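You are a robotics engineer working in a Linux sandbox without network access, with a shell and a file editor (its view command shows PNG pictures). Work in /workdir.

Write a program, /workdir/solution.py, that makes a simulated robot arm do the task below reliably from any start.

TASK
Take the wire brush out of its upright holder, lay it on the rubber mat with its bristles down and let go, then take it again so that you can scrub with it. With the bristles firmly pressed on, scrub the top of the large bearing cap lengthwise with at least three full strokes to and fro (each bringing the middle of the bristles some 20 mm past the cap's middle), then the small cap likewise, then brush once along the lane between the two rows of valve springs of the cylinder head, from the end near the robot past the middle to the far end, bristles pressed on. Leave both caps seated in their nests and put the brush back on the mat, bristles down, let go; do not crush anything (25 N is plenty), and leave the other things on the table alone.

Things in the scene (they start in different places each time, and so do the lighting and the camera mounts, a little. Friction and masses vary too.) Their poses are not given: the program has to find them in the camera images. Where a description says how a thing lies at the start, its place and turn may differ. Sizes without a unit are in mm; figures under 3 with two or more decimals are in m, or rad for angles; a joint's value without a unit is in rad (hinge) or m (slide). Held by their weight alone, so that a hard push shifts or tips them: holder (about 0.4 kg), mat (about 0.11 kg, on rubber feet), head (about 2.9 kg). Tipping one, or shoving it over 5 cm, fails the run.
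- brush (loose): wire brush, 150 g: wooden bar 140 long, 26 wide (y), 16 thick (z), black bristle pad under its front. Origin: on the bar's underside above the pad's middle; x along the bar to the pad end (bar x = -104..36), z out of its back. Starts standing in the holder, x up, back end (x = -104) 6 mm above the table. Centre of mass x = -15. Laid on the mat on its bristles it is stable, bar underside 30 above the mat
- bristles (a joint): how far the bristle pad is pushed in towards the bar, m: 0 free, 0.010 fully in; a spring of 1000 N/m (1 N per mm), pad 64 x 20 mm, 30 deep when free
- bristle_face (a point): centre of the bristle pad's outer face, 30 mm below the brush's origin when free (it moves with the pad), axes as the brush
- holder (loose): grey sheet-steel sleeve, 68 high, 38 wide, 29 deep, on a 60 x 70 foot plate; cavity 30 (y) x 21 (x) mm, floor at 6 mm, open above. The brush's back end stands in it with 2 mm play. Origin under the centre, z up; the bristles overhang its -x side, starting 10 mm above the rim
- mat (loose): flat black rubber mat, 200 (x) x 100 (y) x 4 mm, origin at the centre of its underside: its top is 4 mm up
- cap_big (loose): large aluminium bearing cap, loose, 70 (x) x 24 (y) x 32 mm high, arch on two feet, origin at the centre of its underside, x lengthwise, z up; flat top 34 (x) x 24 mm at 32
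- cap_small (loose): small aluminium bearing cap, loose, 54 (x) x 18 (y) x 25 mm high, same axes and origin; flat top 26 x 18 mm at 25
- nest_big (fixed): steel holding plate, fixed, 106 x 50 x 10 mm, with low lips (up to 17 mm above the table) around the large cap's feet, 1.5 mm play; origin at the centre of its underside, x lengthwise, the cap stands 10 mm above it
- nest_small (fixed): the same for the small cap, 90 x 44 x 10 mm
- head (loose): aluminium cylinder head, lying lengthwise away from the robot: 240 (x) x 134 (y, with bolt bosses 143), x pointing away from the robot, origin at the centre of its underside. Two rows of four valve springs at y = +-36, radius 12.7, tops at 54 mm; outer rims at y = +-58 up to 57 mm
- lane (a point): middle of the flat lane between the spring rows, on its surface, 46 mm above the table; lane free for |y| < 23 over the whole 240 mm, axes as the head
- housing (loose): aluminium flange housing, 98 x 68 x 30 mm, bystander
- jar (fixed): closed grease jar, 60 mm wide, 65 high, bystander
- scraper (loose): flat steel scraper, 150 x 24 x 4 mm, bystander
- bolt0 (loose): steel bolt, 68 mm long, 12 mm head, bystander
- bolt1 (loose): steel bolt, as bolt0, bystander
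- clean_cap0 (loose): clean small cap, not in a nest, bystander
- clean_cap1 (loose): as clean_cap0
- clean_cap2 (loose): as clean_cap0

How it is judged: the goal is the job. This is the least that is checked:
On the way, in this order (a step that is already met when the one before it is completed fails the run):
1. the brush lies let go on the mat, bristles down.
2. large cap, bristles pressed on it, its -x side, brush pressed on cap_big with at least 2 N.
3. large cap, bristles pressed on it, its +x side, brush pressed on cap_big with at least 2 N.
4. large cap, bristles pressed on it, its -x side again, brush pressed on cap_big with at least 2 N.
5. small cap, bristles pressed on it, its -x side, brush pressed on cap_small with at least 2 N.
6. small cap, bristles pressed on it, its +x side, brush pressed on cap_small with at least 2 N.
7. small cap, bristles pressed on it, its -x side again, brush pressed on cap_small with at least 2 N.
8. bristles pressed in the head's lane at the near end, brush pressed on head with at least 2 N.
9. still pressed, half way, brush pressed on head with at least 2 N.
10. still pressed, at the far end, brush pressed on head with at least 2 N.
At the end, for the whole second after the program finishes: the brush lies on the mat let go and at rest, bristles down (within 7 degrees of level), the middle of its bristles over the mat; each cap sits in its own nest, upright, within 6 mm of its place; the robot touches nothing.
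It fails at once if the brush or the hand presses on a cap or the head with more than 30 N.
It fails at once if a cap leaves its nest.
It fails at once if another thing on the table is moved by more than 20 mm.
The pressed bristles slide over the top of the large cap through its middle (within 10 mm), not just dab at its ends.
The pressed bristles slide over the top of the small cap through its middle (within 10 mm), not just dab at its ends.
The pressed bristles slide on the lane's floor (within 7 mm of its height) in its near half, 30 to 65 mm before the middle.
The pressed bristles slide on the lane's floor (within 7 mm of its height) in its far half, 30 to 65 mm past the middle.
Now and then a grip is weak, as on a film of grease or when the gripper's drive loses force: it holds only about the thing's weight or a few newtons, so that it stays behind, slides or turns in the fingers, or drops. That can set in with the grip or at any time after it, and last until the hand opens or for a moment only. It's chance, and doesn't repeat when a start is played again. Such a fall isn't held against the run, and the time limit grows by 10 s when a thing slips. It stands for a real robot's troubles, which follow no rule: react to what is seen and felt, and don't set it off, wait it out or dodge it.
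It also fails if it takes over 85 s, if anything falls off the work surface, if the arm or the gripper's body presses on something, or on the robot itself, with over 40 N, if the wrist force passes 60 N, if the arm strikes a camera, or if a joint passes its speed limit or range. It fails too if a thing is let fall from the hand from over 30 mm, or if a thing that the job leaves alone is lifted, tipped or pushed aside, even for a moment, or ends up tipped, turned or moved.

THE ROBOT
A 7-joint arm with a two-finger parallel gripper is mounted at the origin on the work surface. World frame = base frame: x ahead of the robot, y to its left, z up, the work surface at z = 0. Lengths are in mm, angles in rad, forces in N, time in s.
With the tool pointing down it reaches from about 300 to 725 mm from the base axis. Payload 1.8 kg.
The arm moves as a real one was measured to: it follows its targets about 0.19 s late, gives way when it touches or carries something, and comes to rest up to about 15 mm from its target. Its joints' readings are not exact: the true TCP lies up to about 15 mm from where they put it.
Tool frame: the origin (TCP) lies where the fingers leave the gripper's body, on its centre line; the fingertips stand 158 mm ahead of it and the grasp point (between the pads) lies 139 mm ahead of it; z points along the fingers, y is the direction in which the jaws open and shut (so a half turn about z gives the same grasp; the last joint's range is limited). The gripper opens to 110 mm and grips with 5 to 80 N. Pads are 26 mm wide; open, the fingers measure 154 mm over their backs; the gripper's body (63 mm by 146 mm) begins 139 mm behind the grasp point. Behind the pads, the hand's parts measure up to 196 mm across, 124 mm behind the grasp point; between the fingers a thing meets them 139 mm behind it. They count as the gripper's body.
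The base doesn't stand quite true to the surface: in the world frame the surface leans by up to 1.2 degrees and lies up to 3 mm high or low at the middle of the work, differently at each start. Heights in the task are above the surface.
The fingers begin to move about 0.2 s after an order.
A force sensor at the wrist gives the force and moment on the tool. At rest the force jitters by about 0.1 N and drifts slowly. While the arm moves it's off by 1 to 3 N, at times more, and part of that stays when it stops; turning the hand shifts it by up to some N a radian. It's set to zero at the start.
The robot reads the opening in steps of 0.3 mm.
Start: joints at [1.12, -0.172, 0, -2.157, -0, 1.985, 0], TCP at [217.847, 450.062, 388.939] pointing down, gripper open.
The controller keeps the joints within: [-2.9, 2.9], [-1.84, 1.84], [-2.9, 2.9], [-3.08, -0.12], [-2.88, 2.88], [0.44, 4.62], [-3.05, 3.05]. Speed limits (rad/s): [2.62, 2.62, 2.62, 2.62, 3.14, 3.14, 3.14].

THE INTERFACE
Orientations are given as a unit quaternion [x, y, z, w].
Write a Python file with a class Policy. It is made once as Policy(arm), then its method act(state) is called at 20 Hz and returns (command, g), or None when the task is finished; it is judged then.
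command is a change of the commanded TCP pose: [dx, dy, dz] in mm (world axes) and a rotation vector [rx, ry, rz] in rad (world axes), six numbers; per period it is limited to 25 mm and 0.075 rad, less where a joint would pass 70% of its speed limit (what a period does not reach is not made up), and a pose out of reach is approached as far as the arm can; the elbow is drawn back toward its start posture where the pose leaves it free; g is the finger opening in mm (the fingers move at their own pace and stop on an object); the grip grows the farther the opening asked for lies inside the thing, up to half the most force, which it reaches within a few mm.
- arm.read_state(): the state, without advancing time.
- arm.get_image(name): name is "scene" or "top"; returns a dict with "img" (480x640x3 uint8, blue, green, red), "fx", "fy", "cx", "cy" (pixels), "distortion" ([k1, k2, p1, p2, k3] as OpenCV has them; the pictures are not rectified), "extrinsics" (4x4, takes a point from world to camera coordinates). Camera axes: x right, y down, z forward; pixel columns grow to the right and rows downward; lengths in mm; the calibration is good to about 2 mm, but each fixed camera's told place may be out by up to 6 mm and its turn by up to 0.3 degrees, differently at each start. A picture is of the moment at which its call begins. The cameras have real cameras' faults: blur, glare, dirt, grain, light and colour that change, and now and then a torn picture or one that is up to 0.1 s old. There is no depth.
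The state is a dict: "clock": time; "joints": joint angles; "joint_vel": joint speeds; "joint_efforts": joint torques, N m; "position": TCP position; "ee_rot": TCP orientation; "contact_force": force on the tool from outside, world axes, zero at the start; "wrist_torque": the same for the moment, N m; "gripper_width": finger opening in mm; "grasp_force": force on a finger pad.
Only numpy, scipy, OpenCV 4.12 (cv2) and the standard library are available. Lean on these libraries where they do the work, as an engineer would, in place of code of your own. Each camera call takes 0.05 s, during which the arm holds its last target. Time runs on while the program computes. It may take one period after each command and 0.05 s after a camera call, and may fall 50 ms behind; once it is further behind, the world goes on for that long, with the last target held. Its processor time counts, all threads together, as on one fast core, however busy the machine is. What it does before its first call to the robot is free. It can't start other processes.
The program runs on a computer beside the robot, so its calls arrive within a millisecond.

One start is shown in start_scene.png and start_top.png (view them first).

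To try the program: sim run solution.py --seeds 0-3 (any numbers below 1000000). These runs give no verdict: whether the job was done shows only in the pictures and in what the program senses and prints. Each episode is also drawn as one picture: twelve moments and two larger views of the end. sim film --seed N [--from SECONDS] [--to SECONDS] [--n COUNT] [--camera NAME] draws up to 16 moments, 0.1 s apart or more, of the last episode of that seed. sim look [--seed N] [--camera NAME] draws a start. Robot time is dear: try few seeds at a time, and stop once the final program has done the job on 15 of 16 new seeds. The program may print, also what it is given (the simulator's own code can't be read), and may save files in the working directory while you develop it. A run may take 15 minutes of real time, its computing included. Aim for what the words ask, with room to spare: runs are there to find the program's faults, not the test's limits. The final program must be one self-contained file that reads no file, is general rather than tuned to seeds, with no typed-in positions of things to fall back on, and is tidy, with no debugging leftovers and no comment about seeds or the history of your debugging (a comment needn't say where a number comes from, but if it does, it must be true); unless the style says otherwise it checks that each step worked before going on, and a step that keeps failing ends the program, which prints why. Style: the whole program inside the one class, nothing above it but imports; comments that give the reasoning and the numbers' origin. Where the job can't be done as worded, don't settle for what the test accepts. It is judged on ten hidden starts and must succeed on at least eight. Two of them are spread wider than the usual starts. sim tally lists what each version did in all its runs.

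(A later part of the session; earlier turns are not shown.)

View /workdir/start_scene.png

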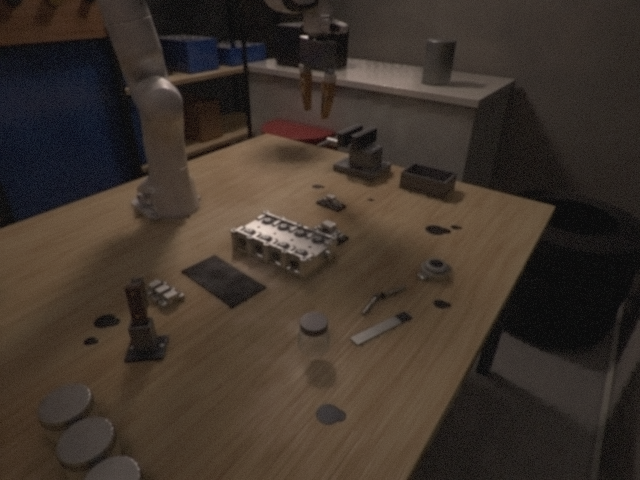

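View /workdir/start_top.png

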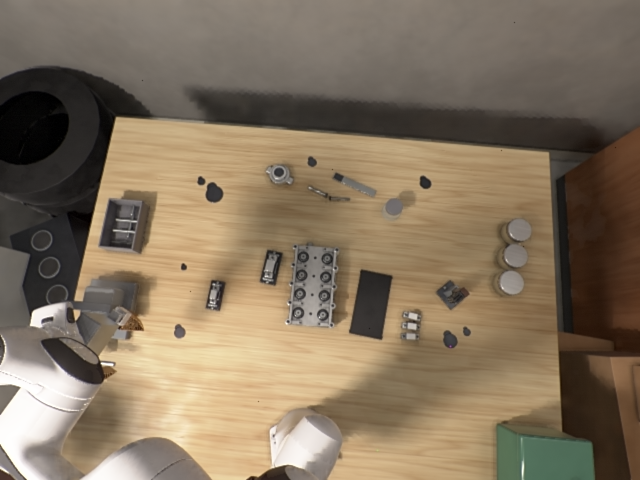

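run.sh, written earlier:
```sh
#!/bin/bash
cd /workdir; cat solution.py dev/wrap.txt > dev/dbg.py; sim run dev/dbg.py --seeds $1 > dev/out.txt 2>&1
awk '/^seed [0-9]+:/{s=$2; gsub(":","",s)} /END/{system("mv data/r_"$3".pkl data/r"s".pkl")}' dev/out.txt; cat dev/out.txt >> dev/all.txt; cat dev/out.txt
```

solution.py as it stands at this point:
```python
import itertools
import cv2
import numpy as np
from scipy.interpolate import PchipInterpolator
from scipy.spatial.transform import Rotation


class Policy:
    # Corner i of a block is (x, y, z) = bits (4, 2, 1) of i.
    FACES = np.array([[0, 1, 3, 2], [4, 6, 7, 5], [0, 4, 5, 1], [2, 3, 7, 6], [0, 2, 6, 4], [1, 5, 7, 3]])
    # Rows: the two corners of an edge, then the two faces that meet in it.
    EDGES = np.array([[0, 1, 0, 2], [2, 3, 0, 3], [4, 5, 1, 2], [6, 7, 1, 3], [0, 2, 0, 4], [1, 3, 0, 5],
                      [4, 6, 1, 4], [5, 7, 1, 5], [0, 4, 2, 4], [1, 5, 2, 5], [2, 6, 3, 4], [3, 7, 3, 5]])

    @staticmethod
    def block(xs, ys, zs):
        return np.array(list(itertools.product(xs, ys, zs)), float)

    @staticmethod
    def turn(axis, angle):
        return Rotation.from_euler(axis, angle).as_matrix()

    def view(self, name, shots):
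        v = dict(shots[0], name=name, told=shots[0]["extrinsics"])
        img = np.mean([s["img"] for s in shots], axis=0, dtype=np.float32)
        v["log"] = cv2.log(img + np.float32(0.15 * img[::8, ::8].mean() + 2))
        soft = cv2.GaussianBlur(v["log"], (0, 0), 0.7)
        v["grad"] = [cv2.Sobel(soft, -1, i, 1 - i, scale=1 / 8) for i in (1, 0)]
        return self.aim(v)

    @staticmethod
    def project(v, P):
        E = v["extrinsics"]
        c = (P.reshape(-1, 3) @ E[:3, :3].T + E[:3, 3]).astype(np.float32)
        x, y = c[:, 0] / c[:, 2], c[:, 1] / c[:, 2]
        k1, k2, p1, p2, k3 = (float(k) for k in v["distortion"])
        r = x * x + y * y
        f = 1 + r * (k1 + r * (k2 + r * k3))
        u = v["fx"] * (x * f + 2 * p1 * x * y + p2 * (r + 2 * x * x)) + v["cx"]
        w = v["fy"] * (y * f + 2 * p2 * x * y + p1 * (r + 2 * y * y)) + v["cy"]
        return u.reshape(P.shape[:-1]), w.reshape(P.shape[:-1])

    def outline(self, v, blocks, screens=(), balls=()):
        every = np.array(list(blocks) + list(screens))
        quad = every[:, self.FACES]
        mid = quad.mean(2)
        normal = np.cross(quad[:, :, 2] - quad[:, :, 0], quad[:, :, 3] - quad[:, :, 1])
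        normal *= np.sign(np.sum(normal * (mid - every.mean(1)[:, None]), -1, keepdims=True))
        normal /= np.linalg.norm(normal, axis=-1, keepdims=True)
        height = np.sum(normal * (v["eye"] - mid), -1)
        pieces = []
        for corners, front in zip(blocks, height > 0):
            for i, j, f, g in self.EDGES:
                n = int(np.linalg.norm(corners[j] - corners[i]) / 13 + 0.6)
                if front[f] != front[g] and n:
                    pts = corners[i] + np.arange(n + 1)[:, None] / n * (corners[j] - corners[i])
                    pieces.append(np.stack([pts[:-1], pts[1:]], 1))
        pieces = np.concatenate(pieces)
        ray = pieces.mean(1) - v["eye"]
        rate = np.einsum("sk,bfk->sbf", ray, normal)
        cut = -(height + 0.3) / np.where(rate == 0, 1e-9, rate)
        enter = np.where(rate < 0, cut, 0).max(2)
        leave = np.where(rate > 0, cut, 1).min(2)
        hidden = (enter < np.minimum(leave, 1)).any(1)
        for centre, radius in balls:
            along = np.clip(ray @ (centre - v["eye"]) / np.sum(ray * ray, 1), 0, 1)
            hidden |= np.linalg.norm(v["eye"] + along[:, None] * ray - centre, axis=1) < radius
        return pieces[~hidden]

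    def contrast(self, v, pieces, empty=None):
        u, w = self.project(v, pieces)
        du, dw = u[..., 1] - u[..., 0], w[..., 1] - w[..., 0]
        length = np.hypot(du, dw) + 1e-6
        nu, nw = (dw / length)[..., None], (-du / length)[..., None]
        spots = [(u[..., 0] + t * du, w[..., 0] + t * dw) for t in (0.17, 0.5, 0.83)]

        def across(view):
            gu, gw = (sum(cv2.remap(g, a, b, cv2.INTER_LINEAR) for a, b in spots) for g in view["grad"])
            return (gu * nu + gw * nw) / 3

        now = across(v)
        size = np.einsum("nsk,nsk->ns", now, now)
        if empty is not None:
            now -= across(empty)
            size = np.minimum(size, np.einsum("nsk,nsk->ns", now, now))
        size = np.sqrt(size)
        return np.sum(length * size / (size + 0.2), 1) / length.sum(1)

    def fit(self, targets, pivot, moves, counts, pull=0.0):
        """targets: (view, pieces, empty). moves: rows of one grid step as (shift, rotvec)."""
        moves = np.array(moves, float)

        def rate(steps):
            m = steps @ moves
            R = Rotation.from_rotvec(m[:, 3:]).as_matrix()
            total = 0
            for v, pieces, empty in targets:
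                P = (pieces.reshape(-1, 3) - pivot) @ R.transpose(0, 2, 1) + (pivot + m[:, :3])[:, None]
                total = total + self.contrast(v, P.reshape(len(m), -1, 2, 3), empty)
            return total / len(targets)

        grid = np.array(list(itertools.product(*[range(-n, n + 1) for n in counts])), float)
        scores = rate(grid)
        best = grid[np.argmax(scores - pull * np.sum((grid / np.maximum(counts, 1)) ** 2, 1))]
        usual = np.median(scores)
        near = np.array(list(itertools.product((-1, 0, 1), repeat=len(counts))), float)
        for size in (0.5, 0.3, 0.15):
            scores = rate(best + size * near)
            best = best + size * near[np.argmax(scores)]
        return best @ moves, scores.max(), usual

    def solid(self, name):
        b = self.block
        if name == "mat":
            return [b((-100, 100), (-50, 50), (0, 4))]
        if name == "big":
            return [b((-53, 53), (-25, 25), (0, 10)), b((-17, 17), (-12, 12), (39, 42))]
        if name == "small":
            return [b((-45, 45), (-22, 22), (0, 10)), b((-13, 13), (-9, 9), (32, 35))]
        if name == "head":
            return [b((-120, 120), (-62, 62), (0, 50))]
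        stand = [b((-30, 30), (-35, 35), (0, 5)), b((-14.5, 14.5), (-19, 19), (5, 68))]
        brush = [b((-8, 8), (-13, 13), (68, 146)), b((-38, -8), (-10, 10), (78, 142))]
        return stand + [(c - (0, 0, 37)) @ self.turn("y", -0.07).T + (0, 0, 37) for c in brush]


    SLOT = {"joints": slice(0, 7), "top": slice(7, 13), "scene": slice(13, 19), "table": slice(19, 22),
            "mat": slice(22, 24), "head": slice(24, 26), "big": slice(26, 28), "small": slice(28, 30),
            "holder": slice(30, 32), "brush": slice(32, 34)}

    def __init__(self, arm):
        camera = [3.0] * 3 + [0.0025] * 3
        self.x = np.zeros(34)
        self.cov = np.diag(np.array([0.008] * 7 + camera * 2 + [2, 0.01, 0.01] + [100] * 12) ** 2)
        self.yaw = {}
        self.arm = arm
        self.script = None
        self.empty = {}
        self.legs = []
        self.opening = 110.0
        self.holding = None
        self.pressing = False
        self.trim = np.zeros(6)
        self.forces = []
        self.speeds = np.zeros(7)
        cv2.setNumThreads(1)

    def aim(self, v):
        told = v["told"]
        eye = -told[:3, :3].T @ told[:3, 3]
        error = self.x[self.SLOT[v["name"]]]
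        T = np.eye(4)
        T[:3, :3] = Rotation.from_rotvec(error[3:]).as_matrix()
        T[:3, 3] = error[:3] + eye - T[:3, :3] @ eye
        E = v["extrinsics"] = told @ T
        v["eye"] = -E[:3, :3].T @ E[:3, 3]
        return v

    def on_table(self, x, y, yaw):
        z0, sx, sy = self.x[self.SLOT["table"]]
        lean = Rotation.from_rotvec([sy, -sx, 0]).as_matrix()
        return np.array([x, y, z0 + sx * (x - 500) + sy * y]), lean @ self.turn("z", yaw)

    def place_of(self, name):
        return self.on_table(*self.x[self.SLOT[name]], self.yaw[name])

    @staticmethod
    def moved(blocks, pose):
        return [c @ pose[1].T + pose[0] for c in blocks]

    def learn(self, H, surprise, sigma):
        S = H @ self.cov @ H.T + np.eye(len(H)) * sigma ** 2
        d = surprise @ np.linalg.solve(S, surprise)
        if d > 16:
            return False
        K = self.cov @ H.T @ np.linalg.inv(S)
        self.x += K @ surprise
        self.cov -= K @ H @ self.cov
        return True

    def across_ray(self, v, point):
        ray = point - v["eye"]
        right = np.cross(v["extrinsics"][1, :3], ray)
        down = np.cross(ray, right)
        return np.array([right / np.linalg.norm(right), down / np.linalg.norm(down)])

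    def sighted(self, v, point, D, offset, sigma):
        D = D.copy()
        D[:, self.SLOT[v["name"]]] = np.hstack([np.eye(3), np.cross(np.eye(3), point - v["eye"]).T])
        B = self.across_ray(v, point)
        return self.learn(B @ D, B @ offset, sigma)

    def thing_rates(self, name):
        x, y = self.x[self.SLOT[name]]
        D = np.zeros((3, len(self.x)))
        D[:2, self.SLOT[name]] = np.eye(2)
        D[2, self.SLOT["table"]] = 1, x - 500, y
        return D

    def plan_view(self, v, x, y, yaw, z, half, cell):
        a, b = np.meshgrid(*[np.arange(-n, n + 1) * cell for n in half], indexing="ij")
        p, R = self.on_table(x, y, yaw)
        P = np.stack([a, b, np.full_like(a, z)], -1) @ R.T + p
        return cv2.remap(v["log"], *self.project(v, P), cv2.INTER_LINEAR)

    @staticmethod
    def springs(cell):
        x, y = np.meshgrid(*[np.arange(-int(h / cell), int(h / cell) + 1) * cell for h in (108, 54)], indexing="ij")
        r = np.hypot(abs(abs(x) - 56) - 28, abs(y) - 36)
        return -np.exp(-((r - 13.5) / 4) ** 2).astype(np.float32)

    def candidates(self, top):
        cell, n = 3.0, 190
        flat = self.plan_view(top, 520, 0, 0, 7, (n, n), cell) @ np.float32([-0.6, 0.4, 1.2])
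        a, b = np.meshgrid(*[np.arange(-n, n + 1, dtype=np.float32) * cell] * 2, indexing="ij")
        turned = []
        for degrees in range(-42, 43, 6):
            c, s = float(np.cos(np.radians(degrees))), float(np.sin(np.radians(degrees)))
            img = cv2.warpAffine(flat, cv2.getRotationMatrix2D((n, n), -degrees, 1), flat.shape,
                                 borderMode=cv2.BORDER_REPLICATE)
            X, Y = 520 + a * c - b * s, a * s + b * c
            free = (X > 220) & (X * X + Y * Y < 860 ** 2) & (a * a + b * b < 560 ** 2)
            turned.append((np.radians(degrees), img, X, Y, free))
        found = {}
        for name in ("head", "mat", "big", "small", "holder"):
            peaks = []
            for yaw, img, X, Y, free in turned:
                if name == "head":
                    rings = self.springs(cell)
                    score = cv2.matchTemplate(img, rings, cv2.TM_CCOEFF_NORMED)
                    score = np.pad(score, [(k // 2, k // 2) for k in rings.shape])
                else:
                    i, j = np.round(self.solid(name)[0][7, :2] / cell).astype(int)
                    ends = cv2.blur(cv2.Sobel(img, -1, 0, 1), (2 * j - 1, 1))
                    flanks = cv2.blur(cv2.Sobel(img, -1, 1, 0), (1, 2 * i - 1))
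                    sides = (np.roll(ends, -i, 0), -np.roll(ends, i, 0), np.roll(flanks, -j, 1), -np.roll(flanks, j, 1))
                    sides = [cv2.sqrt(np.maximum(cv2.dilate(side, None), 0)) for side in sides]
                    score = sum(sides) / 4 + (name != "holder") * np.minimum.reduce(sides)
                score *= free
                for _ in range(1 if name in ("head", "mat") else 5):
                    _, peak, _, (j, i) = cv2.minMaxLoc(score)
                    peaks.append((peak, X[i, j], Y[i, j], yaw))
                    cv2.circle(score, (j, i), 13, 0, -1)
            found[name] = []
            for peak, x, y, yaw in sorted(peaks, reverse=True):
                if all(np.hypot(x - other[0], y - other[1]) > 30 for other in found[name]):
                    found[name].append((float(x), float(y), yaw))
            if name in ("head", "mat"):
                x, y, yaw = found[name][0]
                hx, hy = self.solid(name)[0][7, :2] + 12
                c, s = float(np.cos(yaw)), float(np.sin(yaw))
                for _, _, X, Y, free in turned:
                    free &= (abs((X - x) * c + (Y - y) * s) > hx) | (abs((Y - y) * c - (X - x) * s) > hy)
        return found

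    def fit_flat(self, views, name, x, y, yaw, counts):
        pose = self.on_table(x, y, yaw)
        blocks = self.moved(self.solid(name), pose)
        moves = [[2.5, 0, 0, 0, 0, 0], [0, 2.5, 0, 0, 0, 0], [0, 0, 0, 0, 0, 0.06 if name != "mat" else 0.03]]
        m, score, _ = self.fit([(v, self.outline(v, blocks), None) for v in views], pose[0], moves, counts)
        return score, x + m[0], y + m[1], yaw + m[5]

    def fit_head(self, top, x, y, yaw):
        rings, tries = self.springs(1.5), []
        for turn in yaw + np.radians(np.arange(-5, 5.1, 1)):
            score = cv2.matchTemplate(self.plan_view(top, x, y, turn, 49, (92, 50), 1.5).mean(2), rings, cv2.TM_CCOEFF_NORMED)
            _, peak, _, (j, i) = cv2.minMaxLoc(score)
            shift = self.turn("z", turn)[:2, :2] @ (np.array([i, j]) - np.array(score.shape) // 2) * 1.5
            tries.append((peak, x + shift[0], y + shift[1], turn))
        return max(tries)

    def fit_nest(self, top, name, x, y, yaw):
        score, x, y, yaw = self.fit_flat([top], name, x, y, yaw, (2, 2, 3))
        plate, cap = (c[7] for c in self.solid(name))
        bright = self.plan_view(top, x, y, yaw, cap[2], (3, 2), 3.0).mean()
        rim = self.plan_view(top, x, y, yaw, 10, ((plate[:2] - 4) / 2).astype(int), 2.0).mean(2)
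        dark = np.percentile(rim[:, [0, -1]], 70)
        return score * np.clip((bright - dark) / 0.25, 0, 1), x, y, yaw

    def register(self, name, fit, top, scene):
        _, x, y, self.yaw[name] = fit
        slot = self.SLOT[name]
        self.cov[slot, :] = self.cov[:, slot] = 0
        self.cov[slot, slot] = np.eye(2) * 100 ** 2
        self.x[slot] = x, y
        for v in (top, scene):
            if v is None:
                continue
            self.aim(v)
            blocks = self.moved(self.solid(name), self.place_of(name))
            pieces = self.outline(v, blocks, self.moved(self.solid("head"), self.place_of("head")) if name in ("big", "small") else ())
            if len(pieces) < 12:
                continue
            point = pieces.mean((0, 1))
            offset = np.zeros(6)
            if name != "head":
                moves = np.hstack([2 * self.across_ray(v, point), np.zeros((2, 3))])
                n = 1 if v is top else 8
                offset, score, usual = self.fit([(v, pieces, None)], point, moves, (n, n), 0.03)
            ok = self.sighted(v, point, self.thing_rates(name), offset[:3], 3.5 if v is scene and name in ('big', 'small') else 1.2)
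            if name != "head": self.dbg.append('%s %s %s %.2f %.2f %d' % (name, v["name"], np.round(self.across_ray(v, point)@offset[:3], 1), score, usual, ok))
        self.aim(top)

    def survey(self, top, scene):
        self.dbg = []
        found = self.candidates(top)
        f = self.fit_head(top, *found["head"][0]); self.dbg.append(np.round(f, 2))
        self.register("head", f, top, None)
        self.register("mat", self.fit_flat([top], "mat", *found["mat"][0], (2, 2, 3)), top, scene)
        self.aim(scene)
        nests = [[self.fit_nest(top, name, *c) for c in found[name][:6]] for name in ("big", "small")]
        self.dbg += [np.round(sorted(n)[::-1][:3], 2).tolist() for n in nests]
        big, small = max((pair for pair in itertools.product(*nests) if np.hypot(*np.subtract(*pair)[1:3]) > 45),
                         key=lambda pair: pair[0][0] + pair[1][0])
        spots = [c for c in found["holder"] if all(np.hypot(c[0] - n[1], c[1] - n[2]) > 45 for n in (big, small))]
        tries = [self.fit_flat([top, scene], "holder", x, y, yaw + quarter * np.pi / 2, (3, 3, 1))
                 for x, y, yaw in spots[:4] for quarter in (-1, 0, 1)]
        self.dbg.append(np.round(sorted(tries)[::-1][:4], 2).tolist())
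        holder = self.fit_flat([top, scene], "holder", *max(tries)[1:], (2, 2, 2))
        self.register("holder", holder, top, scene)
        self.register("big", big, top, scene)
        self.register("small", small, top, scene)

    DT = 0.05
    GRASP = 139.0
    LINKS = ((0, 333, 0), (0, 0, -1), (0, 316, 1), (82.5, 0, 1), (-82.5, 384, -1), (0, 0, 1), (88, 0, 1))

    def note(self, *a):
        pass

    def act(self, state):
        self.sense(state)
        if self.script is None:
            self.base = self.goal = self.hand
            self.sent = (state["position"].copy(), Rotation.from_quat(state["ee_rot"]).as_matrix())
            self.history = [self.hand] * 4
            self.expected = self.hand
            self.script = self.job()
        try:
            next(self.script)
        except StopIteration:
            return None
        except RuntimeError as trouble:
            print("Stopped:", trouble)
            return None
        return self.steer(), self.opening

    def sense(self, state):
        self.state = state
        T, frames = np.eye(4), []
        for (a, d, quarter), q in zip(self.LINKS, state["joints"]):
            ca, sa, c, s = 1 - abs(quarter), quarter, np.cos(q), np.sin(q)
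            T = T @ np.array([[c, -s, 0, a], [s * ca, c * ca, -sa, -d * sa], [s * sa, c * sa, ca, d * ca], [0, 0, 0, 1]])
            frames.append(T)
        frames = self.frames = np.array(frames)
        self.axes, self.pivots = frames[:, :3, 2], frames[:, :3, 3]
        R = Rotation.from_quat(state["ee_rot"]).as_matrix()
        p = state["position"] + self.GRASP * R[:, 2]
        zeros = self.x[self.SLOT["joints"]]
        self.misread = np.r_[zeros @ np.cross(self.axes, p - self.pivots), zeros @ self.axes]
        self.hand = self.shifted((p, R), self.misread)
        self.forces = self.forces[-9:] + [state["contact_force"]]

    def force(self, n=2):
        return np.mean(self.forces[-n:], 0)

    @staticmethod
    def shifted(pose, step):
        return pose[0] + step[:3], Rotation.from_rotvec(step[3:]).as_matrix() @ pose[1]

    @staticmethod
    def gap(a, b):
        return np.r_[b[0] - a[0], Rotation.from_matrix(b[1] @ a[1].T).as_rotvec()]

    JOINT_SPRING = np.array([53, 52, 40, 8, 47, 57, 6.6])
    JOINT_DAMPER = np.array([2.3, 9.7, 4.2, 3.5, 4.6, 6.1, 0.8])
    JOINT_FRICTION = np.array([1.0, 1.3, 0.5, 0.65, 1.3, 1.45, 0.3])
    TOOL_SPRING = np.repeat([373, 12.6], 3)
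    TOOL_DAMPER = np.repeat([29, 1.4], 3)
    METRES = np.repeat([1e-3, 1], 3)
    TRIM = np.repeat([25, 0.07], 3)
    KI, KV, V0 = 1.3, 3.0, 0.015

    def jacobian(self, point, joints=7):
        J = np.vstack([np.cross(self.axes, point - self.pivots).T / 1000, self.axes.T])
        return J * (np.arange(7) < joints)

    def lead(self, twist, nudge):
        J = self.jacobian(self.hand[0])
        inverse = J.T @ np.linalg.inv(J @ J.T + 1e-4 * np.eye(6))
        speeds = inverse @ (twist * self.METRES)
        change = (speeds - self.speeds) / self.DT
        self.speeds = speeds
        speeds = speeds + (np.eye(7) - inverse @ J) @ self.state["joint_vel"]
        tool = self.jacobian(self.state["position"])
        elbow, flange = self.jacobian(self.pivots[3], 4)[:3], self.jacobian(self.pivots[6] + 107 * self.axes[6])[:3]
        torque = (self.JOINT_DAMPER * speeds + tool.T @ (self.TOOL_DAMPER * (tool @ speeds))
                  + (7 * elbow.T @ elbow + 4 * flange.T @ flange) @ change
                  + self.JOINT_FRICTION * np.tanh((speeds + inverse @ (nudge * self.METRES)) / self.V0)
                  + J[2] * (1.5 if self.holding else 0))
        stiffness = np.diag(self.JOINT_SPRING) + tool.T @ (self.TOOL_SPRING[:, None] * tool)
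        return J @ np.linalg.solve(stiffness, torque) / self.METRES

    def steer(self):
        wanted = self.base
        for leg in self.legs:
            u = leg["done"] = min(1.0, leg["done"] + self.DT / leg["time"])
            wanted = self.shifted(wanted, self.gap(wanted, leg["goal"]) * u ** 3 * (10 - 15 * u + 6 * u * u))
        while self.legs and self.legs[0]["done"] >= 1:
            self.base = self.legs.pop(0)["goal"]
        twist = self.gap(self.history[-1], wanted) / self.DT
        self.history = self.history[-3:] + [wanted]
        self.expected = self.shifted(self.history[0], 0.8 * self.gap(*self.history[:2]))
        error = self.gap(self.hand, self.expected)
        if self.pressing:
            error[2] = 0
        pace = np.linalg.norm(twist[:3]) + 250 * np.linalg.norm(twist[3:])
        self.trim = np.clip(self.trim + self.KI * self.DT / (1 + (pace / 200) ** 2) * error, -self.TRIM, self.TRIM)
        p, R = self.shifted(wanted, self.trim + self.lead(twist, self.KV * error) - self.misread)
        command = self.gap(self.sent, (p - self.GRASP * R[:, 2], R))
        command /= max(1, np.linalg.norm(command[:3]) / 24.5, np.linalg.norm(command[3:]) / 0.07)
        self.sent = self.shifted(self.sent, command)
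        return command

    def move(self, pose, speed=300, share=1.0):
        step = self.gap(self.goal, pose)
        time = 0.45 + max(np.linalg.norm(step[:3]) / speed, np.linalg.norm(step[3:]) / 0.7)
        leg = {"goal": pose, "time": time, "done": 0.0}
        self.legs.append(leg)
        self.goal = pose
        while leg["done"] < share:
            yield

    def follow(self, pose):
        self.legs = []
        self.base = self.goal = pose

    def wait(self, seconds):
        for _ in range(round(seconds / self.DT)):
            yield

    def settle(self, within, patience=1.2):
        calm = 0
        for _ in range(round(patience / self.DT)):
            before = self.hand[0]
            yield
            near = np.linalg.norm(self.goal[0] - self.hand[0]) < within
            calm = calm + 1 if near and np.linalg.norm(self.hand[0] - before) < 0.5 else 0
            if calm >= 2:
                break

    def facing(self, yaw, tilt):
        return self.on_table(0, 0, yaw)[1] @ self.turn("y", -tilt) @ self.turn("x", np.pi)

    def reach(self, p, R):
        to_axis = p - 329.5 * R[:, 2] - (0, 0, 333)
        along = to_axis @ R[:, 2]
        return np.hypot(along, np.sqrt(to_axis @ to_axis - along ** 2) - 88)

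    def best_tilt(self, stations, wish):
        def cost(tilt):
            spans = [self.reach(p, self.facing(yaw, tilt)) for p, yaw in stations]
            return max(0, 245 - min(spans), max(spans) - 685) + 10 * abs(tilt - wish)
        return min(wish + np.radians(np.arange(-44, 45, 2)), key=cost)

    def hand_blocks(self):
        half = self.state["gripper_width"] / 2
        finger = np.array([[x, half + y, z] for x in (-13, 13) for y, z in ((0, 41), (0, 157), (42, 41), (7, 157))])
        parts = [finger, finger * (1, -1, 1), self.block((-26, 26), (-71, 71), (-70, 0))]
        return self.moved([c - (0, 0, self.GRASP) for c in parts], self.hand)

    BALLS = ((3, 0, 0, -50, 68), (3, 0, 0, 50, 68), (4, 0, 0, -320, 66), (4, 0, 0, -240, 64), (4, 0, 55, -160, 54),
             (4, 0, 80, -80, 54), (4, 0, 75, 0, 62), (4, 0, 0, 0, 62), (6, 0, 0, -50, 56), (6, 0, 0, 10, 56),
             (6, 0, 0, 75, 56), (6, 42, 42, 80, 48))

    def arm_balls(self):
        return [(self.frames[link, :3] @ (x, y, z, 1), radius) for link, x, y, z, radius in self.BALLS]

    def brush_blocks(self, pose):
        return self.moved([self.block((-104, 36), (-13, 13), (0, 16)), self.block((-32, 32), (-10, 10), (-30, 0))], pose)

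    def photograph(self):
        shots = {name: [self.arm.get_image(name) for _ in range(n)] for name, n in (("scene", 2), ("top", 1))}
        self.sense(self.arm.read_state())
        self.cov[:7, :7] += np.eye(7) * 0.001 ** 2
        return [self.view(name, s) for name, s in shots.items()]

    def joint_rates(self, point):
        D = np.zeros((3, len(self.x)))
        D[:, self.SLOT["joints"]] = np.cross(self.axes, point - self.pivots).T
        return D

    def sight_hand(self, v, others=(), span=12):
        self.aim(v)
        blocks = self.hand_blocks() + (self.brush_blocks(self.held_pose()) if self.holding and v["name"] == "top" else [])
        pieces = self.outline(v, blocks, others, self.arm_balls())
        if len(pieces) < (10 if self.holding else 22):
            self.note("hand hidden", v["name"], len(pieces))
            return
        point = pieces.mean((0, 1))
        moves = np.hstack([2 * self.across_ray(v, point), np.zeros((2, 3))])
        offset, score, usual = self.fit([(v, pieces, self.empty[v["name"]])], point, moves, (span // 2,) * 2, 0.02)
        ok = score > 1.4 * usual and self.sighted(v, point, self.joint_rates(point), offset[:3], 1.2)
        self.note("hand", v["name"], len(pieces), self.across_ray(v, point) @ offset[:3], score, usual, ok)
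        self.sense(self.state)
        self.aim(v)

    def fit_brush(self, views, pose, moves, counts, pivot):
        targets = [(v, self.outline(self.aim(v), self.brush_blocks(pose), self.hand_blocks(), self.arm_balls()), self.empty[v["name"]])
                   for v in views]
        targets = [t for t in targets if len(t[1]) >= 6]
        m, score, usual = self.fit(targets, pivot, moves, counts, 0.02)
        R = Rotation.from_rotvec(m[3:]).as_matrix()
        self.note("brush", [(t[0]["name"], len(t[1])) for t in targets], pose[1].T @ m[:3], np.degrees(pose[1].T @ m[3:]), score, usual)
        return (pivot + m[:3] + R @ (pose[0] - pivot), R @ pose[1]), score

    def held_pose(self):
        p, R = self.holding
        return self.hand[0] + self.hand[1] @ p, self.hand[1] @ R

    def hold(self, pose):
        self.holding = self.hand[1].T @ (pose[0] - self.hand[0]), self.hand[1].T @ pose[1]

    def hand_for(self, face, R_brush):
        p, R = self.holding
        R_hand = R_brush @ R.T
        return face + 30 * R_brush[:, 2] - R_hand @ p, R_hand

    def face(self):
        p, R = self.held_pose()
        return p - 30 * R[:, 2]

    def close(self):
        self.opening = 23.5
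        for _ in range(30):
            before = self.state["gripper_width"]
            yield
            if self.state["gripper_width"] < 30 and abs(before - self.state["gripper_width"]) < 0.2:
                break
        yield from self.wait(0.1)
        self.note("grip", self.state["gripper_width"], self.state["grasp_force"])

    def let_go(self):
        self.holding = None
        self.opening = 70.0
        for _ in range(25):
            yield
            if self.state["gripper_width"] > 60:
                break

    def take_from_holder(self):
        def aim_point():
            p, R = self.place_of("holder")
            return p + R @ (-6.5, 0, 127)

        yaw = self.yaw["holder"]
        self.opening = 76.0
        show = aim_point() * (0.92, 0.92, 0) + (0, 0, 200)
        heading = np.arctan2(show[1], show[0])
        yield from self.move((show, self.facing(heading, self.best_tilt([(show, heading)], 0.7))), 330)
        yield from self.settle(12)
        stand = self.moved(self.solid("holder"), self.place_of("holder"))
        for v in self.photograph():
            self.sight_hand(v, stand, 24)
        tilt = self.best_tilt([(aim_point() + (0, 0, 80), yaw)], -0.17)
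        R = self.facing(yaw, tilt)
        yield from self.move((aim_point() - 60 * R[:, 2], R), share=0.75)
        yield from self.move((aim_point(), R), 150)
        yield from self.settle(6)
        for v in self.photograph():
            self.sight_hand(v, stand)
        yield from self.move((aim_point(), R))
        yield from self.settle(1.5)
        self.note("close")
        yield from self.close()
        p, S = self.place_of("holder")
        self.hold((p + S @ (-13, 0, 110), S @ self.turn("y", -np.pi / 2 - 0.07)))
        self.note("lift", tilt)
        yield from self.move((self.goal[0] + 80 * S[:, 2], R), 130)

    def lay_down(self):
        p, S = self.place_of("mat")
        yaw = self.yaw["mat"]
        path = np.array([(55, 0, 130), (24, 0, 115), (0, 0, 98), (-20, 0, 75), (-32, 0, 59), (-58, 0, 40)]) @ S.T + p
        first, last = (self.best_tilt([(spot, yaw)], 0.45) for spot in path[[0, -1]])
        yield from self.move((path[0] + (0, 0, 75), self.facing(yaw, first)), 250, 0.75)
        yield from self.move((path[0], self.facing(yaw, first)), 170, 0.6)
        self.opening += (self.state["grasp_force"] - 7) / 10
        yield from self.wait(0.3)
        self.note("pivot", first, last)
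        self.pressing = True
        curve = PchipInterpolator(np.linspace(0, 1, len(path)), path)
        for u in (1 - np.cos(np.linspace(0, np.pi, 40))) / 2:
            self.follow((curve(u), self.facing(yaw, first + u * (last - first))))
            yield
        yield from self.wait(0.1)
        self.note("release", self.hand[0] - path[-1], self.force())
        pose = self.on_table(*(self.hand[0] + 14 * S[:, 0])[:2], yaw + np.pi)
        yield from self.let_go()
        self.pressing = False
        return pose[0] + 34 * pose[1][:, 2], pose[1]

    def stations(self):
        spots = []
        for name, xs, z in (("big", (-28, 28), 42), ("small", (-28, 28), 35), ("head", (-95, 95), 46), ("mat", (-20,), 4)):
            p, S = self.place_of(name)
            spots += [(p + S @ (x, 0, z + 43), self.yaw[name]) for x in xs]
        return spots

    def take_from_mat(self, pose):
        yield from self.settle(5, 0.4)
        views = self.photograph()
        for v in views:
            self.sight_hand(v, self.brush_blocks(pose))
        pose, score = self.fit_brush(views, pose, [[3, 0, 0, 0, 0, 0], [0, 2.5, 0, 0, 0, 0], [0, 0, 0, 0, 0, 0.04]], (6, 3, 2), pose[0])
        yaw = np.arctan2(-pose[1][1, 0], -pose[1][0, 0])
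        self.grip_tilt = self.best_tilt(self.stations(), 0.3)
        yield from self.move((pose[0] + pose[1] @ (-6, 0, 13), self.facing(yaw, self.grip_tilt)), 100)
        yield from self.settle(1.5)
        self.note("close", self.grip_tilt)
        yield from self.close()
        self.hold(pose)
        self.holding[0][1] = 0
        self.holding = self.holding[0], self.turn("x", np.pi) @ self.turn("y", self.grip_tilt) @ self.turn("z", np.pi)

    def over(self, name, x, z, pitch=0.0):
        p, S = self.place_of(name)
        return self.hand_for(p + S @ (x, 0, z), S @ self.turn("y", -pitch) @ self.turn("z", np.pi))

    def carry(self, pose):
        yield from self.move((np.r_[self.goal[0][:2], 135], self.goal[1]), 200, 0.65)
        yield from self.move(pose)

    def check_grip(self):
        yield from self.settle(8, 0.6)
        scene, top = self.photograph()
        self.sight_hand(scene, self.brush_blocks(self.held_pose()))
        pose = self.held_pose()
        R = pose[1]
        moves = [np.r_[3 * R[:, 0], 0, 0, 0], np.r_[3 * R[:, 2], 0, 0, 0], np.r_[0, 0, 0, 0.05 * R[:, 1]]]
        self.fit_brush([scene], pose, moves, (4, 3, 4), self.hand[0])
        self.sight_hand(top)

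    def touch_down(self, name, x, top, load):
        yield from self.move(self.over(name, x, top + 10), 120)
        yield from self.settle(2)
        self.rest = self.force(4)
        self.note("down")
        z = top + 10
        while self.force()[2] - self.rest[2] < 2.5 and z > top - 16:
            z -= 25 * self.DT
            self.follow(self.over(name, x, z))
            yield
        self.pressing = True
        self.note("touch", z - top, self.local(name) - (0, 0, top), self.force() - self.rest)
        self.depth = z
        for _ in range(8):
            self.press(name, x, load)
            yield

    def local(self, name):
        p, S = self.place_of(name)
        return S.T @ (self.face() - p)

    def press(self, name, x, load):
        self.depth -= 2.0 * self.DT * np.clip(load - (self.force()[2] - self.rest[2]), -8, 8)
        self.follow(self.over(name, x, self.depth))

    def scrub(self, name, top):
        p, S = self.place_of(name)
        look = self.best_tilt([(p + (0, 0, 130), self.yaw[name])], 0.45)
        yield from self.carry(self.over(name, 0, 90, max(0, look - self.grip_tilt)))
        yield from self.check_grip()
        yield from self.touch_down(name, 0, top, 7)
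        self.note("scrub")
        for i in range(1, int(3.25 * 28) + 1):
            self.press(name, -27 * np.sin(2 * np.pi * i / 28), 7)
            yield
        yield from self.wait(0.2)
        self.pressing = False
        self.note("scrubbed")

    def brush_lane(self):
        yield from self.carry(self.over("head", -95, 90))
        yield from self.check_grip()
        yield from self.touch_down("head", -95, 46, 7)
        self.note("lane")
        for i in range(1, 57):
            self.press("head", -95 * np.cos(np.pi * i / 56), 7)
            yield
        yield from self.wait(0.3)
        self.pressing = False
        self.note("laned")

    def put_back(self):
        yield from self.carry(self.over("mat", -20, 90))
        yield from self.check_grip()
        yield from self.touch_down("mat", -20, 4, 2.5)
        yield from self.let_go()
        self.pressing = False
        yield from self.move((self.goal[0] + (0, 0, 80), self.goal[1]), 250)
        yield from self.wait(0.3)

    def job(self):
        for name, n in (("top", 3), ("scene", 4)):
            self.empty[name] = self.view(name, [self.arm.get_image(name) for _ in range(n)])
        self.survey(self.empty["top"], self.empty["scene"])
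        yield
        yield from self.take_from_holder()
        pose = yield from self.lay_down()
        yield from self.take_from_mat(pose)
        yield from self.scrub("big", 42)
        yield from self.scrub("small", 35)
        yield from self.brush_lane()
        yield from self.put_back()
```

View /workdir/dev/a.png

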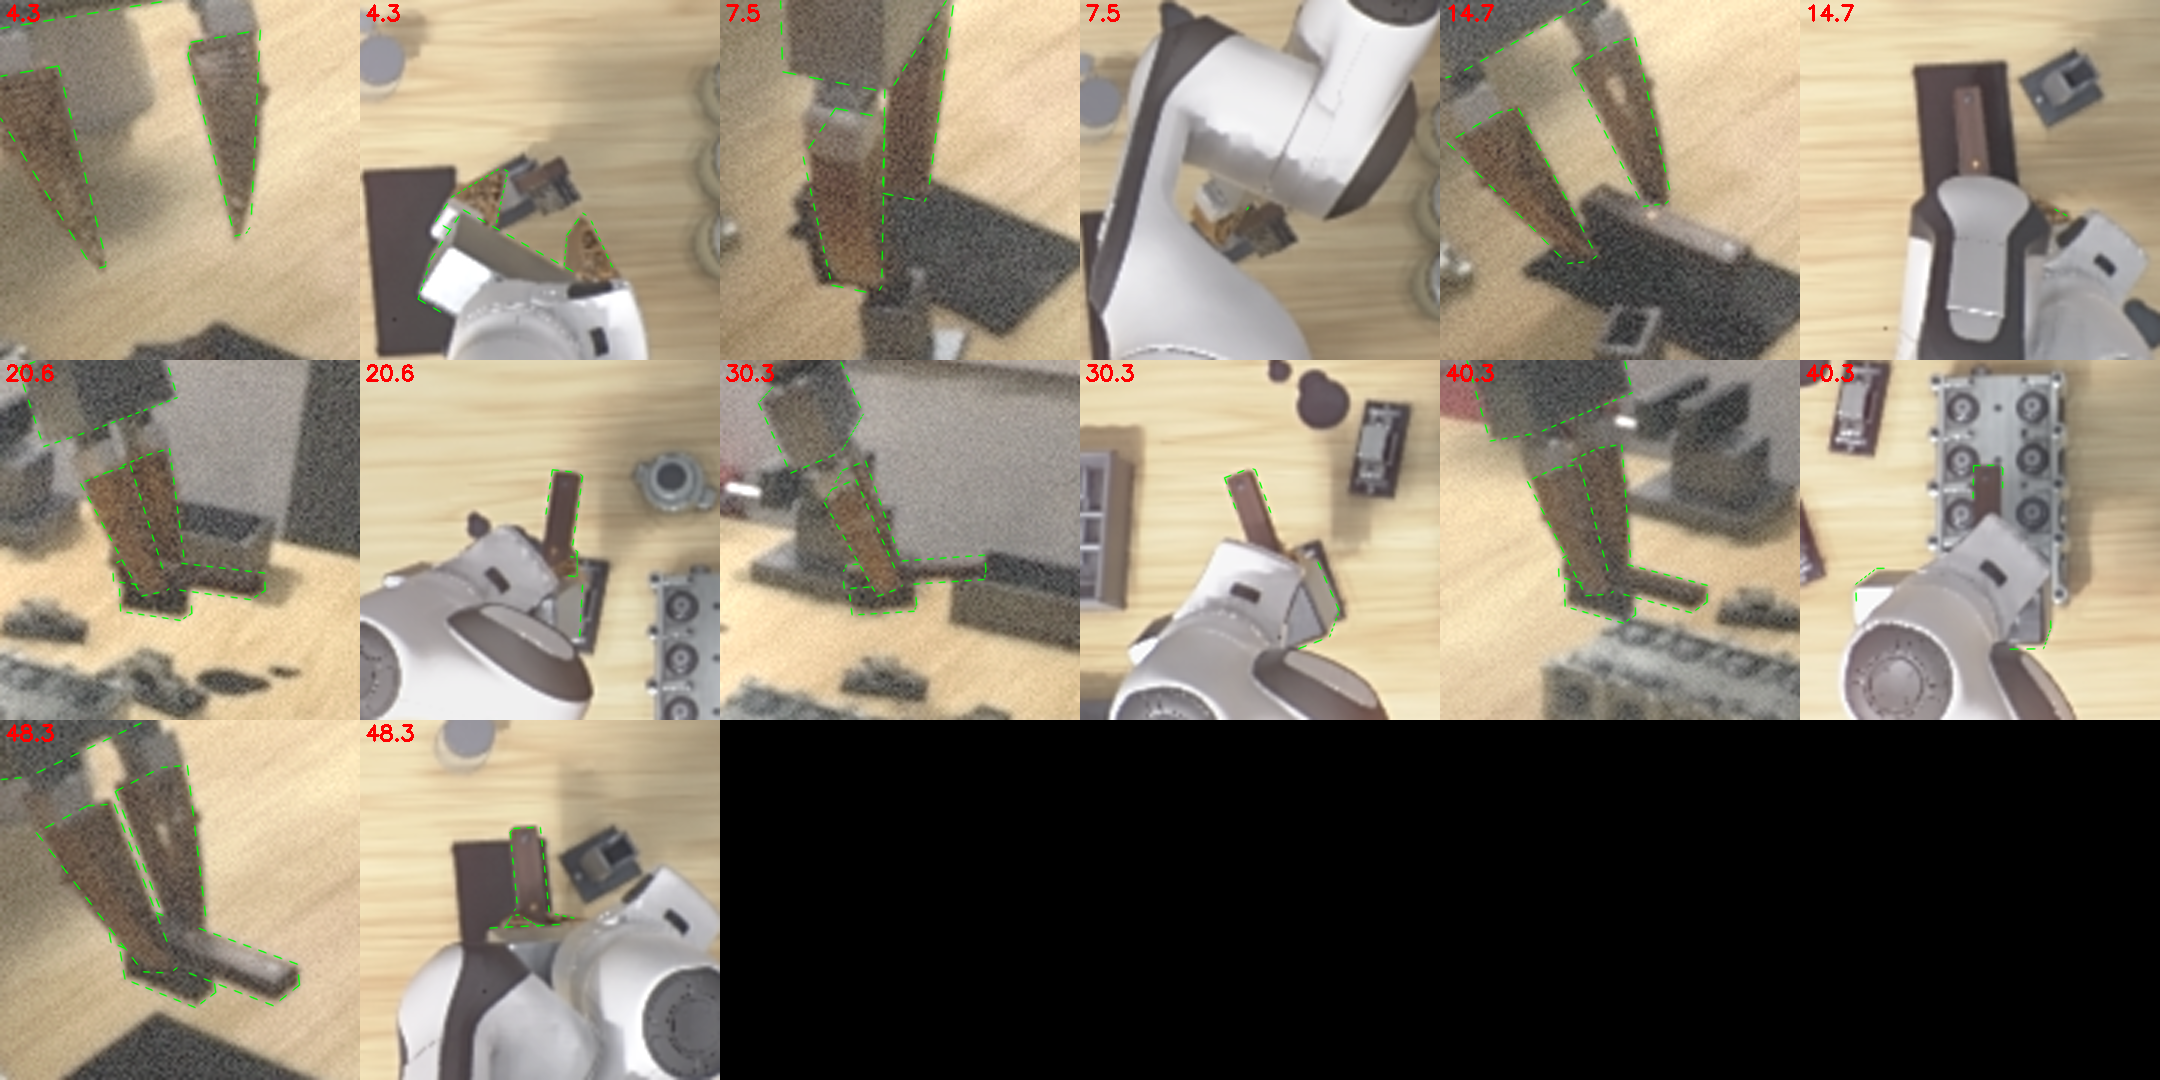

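```bash
cd /workdir/dev; python3 - <<'E'
s=open('../solution.py').read()
s=s.replace('(self.state["grasp_force"] - 7) / 10','(self.state["grasp_force"] - 8) / 12')
s=s.replace("(-10, 10), (-30, 0))], pose)","(-10, 10), (-27, 0))], pose)")
s=s.replace('''        for _ in range(8):
            self.press''','''        for i in range(8):
            self.depth -= (i < 5) * (load - 2.5) * 0.3
            self.press''')
s=s.replace("pose[1] @ (-6, 0, 13)","pose[1] @ (-8, 0, 12)")
s=s.replace('''        return self.steer(), self.opening''','''        if self.holding and state["grasp_force"] < 2 and self.opening < 25:
            self.note("WEAK", state["grasp_force"], state["gripper_width"])
            self.weak = getattr(self, "weak", 0) + 1
            if self.weak > 25:
                return None
        return self.steer(), self.opening''')
s=s.replace('''        if self.script is None:''','''        if self.script is None:''')
open('../solution.py','w').write(s)
E
./run.sh 2-9 | grep -v 'hand \|close\|scrub\|down\|lane\|lift\|pivot\|drawn'
```

```text
seed 2: ran (51.88 s, 0.33 s of it while the program computed)
  peaks (forces smoothed over 0.04 s; joint_speed as a share of its limit): {'wrist_N': 9.52, 'joint_speed': 0.67}
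  printed:
    8.38 grip 24.21 28.15
    13.32 release [ 4.73 -0.9   0.3 ] [ 2.04 -0.03  2.79]
    14.22 brush [('scene', 37), ('top', 17)] [-0.37 -0.91 -0.01] [-0.   -0.    0.34] 0.46 0.28
    16.88 grip 23.94 20.71
    19.93 brush [('scene', 30)] [ 1.95 -0.   -4.35] [-0.    0.86  0.  ] 0.47 0.28
    21.88 touch -2.50 [2.24 0.87 0.95] [-0.04 -1.11  2.68]
    29.07 brush [('scene', 31)] [-0.45  0.   -2.55] [ 0.   -0.43  0.  ] 0.48 0.29
    31.02 touch -2.50 [0.97 0.38 1.16] [-0.7  -0.67  2.53]
    38.77 brush [('scene', 30)] [ 0.45  0.   -2.55] [ 0.    0.57 -0.  ] 0.53 0.31
    40.52 touch -3.75 [-94.01   0.17  -1.01] [-1.03 -0.27  2.86]
    46.62 brush [('scene', 26)] [-0.9  -0.   -1.05] [ 0.  1. -0.] 0.53 0.31
    48.73 touch -5.00 [-20.58   0.7   -2.32] [-2.02  1.14  2.76]
    END 50.6 a6db62 [ 0.27 -0.09  0.22 -0.3   0.44 -0.65  0.02] [-0.21  0.09  0.51]
seed 3: ran (52.24 s, 0.54 s of it while the program computed)
  peaks (forces smoothed over 0.04 s; joint_speed as a share of its limit): {'wrist_N': 7.91, 'joint_speed': 0.64}
  printed:
    8.94 grip 24.21 27.41
    14.09 release [ 0.12 -0.11 -4.04] [ 0.85 -0.48  2.09]
    14.99 brush [('scene', 37), ('top', 25)] [-6.    0.9  -0.05] [-0.01  0.    1.15] 0.42 0.28
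    17.64 grip 23.94 20.17
    20.44 brush [('scene', 30)] [ 1.05  0.   -5.55] [-0.  1. -0.] 0.54 0.31
    22.44 touch -1.25 [ 2.29 -0.08  2.19] [-0.84 -0.07  2.82]
    29.69 brush [('scene', 30)] [-1.5  -0.   -4.05] [ 0.  1. -0.] 0.46 0.29
    31.59 touch -2.50 [2.32 0.94 3.35] [-0.42 -0.24  2.73]
    39.19 brush [('scene', 30)] [-1.95 -0.   -4.5 ] [-0.   -0.43  0.  ] 0.43 0.25
    40.84 touch -1.25 [-94.31  -0.37   1.32] [-0.72  0.2   2.76]
    46.99 brush [('scene', 27)] [ 0.   -0.   -4.05] [-0.  1.  0.] 0.52 0.31
    49.09 touch -3.75 [-19.37   0.51  -0.77] [-1.93  0.05  3.13]
    END 50.9 3774da [ 0.42 -0.17  0.05 -0.41  0.95 -0.49 -0.01] [-2.47  0.42  0.06]
seed 4: ran (54.63 s, 0.38 s of it while the program computed)
  peaks (forces smoothed over 0.04 s; joint_speed as a share of its limit): {'wrist_N': 5.99, 'joint_speed': 0.68}
  printed:
    9.33 grip 24.21 28.24
    14.73 release [ 0.14 -0.95  4.07] [0.94 1.27 0.28]
    15.63 brush [('scene', 37), ('top', 20)] [-2.99 -0.89  0.01] [-0.   -0.   -0.46] 0.44 0.28
    18.28 grip 23.94 22.87
    21.53 brush [('scene', 31)] [-0.    0.    2.55] [0.   0.43 0.  ] 0.45 0.26
    23.83 touch -8.75 [ 2.12  0.5  -4.14] [-0.41 -0.3   2.79]
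    31.13 brush [('scene', 29)] [ 0.9  -0.   -0.45] [-0.    1.43 -0.  ] 0.36 0.24
    33.28 touch -5.00 [ 1.09  0.79 -1.96] [-0.23 -0.45  2.57]
    41.18 brush [('scene', 30)] [ 1.5   0.   -1.05] [0.   1.43 0.  ] 0.50 0.27
    43.08 touch -8.75 [-92.68  -0.81  -4.27] [-0.39  0.14  2.56]
    49.33 brush [('scene', 28)] [ 1.5  -0.    1.05] [-0.    0.86 -0.  ] 0.58 0.32
    51.43 touch -3.75 [-20.     1.34  -1.71] [-0.64  0.95  3.03]
    END 53.3 649f07 [ 0.27 -0.14  0.05 -0.55  0.68 -0.52  0.03] [ 1.28 -0.12 -0.13]
seed 5: ran (52.16 s, 0.36 s of it while the program computed)
  peaks (forces smoothed over 0.04 s; joint_speed as a share of its limit): {'wrist_N': 9.22, 'joint_speed': 0.7}
  printed:
    9.16 grip 24.21 26.04
    14.16 release [ 3.01 -1.31 -0.1 ] [ 1.51 -0.3   3.49]
    15.06 brush [('scene', 37), ('top', 17)] [-1.81 -2.25 -0.02] [-0.    0.01 -0.8 ] 0.44 0.25
    17.61 grip 23.94 21.59
    20.11 brush [('scene', 29)] [ 0.45 -0.   -3.  ] [-0.  1. -0.] 0.59 0.38
    21.91 touch 0.00 [1.43 0.05 2.49] [-0.69 -0.14  2.55]
    29.26 brush [('scene', 30)] [-0.45  0.    1.05] [0.   2.86 0.  ] 0.58 0.37
    31.66 touch -3.75 [1.82 0.87 1.39] [-0.48 -0.47  2.6 ]
    39.51 brush [('scene', 30)] [-0.9  0.  -0. ] [-0.  1. -0.] 0.57 0.35
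    41.26 touch -3.75 [-93.83   0.09  -1.19] [-0.66 -0.02  2.89]
    46.96 brush [('scene', 27)] [-4.95  0.    1.65] [-0.    2.29  0.  ] 0.44 0.25
    49.01 touch -3.75 [-20.07  -0.1   -1.59] [-1.73  0.22  2.68]
    END 50.9 549e03 [ 0.26 -0.03  0.03 -0.31  0.5  -0.58 -0.22] [-3.77 -0.07  0.56]
seed 6: ran (53.52 s, 0.37 s of it while the program computed)
  peaks (forces smoothed over 0.04 s; joint_speed as a share of its limit): {'wrist_N': 6.31, 'joint_speed': 0.67}
  printed:
    8.87 grip 24.21 29.35
    14.02 release [-0.49 -1.73  4.89] [ 1.71 -1.13  0.94]
    14.92 brush [('scene', 35), ('top', 26)] [-5.52 -1.13  0.02] [0.   0.   0.34] 0.42 0.31
    17.42 grip 23.94 21.40
    20.22 brush [('scene', 31)] [ 6.45 -0.    2.55] [ 0.    0.43 -0.  ] 0.57 0.32
    22.42 touch -5.00 [ 1.95 -0.8  -2.5 ] [-0.75 -0.56  2.76]
    30.02 brush [('scene', 32)] [6.45 0.   2.55] [0.   0.43 0.  ] 0.44 0.27
    32.32 touch -7.50 [ 0.51  0.29 -4.03] [-0.14 -0.14  2.64]
    40.32 brush [('scene', 30)] [ 5.55 -0.    3.  ] [-0.  1.  0.] 0.57 0.31
    42.17 touch -6.25 [-94.37  -0.05  -4.17] [-0.73 -0.17  2.94]
    48.17 brush [('scene', 27)] [ 6.45 -0.    1.95] [-0.  1. -0.] 0.52 0.27
    50.37 touch -7.50 [-20.34  -0.47  -5.13] [-1.01  0.38  2.87]
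    END 52.2 d184a0 [ 0.3   0.03  0.35 -0.2   0.76 -0.73  0.01] [ 1.85 -0.17 -0.02]
seed 7: ran (53.8 s, 0.35 s of it while the program computed)
  peaks (forces smoothed over 0.04 s; joint_speed as a share of its limit): {'wrist_N': 6.36, 'joint_speed': 0.64}
  printed:
    9.20 grip 24.21 26.21
    14.30 release [ 3.19 -2.39  7.72] [ 1.24 -1.4   1.95]
    15.20 brush [('scene', 37), ('top', 23)] [ 6.17 -0.16 -0.  ] [-0.   -0.01  0.69] 0.38 0.23
    17.80 grip 23.94 23.33
    20.70 brush [('scene', 32)] [ 6.   0.  -3.6] [ 0.  1. -0.] 0.53 0.28
    22.60 touch -3.75 [ 1.7  -0.14 -0.31] [-0.9  -0.35  2.8 ]
    30.40 brush [('scene', 30)] [ 3. -0. -6.] [-0.    1.86  0.  ] 0.35 0.22
    32.40 touch -2.50 [ 1.21 -0.48  2.9 ] [-0.6  -0.36  2.83]
    40.35 brush [('scene', 30)] [ 4.95  0.   -3.45] [ 0.    1.86 -0.  ] 0.49 0.27
    42.15 touch -5.00 [-93.41   0.34  -1.86] [-0.5   0.03  2.89]
    48.35 brush [('scene', 28)] [ 4.05  0.   -3.  ] [ 0.    1.86 -0.  ] 0.51 0.28
    50.65 touch -3.75 [-19.85   0.81  -1.95] [-1.45  0.67  2.56]
    END 52.5 48ff46 [ 0.23 -0.18  0.19 -0.57  0.85 -0.6  -0.22] [0.9  0.14 0.67]
seed 8: ran (53.48 s, 0.38 s of it while the program computed)
  peaks (forces smoothed over 0.04 s; joint_speed as a share of its limit): {'wrist_N': 6.47, 'joint_speed': 0.51}
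  printed:
    8.88 grip 24.21 25.73
    14.13 release [ 2.74 -1.92  8.69] [0.3  1.79 0.79]
    15.03 brush [('scene', 37), ('top', 34)] [ 1.5   0.09 -0.  ] [-0.   -0.   -0.34] 0.45 0.33
    17.48 grip 23.94 23.90
    20.53 brush [('scene', 31)] [ 5.55 -0.   -1.05] [-0.  1. -0.] 0.56 0.29
    22.78 touch -11.25 [ 1.86  0.2  -6.05] [-0.51 -0.3   2.51]
    30.63 brush [('scene', 30)] [ 4.05 -0.   -1.05] [-0.    1.86 -0.  ] 0.42 0.25
    32.68 touch -7.50 [ 1.63  0.33 -4.45] [-0.75 -0.16  3.14]
    40.53 brush [('scene', 29)] [ 4.95 -0.    0.  ] [-0.    1.43 -0.  ] 0.52 0.30
    42.38 touch -6.25 [-94.24  -0.19  -3.95] [-0.73 -0.28  2.78]
    48.18 brush [('scene', 28)] [4.5  0.   0.15] [-0.    1.86  0.  ] 0.48 0.28
    50.33 touch -5.00 [-19.61   0.99  -3.28] [-1.32  0.59  2.87]
    END 52.2 aee2eb [ 0.21  0.36  0.18 -0.21  0.91 -0.44 -0.04] [-1.07 -0.07  0.01]
seed 9: ran (56.71 s, 0.41 s of it while the program computed)
  peaks (forces smoothed over 0.04 s; joint_speed as a share of its limit): {'wrist_N': 6.3, 'joint_speed': 0.71}
  printed:
    9.11 grip 24.21 27.10
    14.46 release [ 7.13 -1.95 12.19] [ 1.23 -1.24  1.84]
    15.36 brush [('scene', 37), ('top', 28)] [10.22 -1.02  0.01] [ 0.   -0.01 -1.15] 0.45 0.29
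    18.06 grip 24.21 25.23
    21.36 brush [('scene', 32)] [ 1.95  0.   -0.  ] [-0.   -2.86  0.  ] 0.54 0.35
    24.31 touch -12.50 [-1.58 -2.91 -4.7 ] [-0.39 -0.02  2.8 ]
    31.66 brush [('scene', 33)] [ 3.    0.   -0.45] [-0.   -2.44  0.  ] 0.52 0.32
    34.46 touch -8.75 [-0.5  -2.13 -2.57] [-0.26 -0.13  3.04]
    41.81 brush [('scene', 30)] [1.05 0.   0.45] [-0.   -3.87  0.  ] 0.60 0.37
    44.46 touch -7.50 [-92.87   0.75  -1.73] [-0.48  0.08  3.46]
    50.51 brush [('scene', 28)] [ 1.5 -0.   2.1] [ 0.   -2.44 -0.  ] 0.50 0.32
    53.56 touch -8.75 [-21.33   1.75  -3.66] [-1.74  0.84  2.57]
    END 55.4 0345ae [ 0.11  0.24  0.21 -0.24  0.55 -0.69 -0.2 ] [-1.05 -0.1  -0.34]
8 run
```

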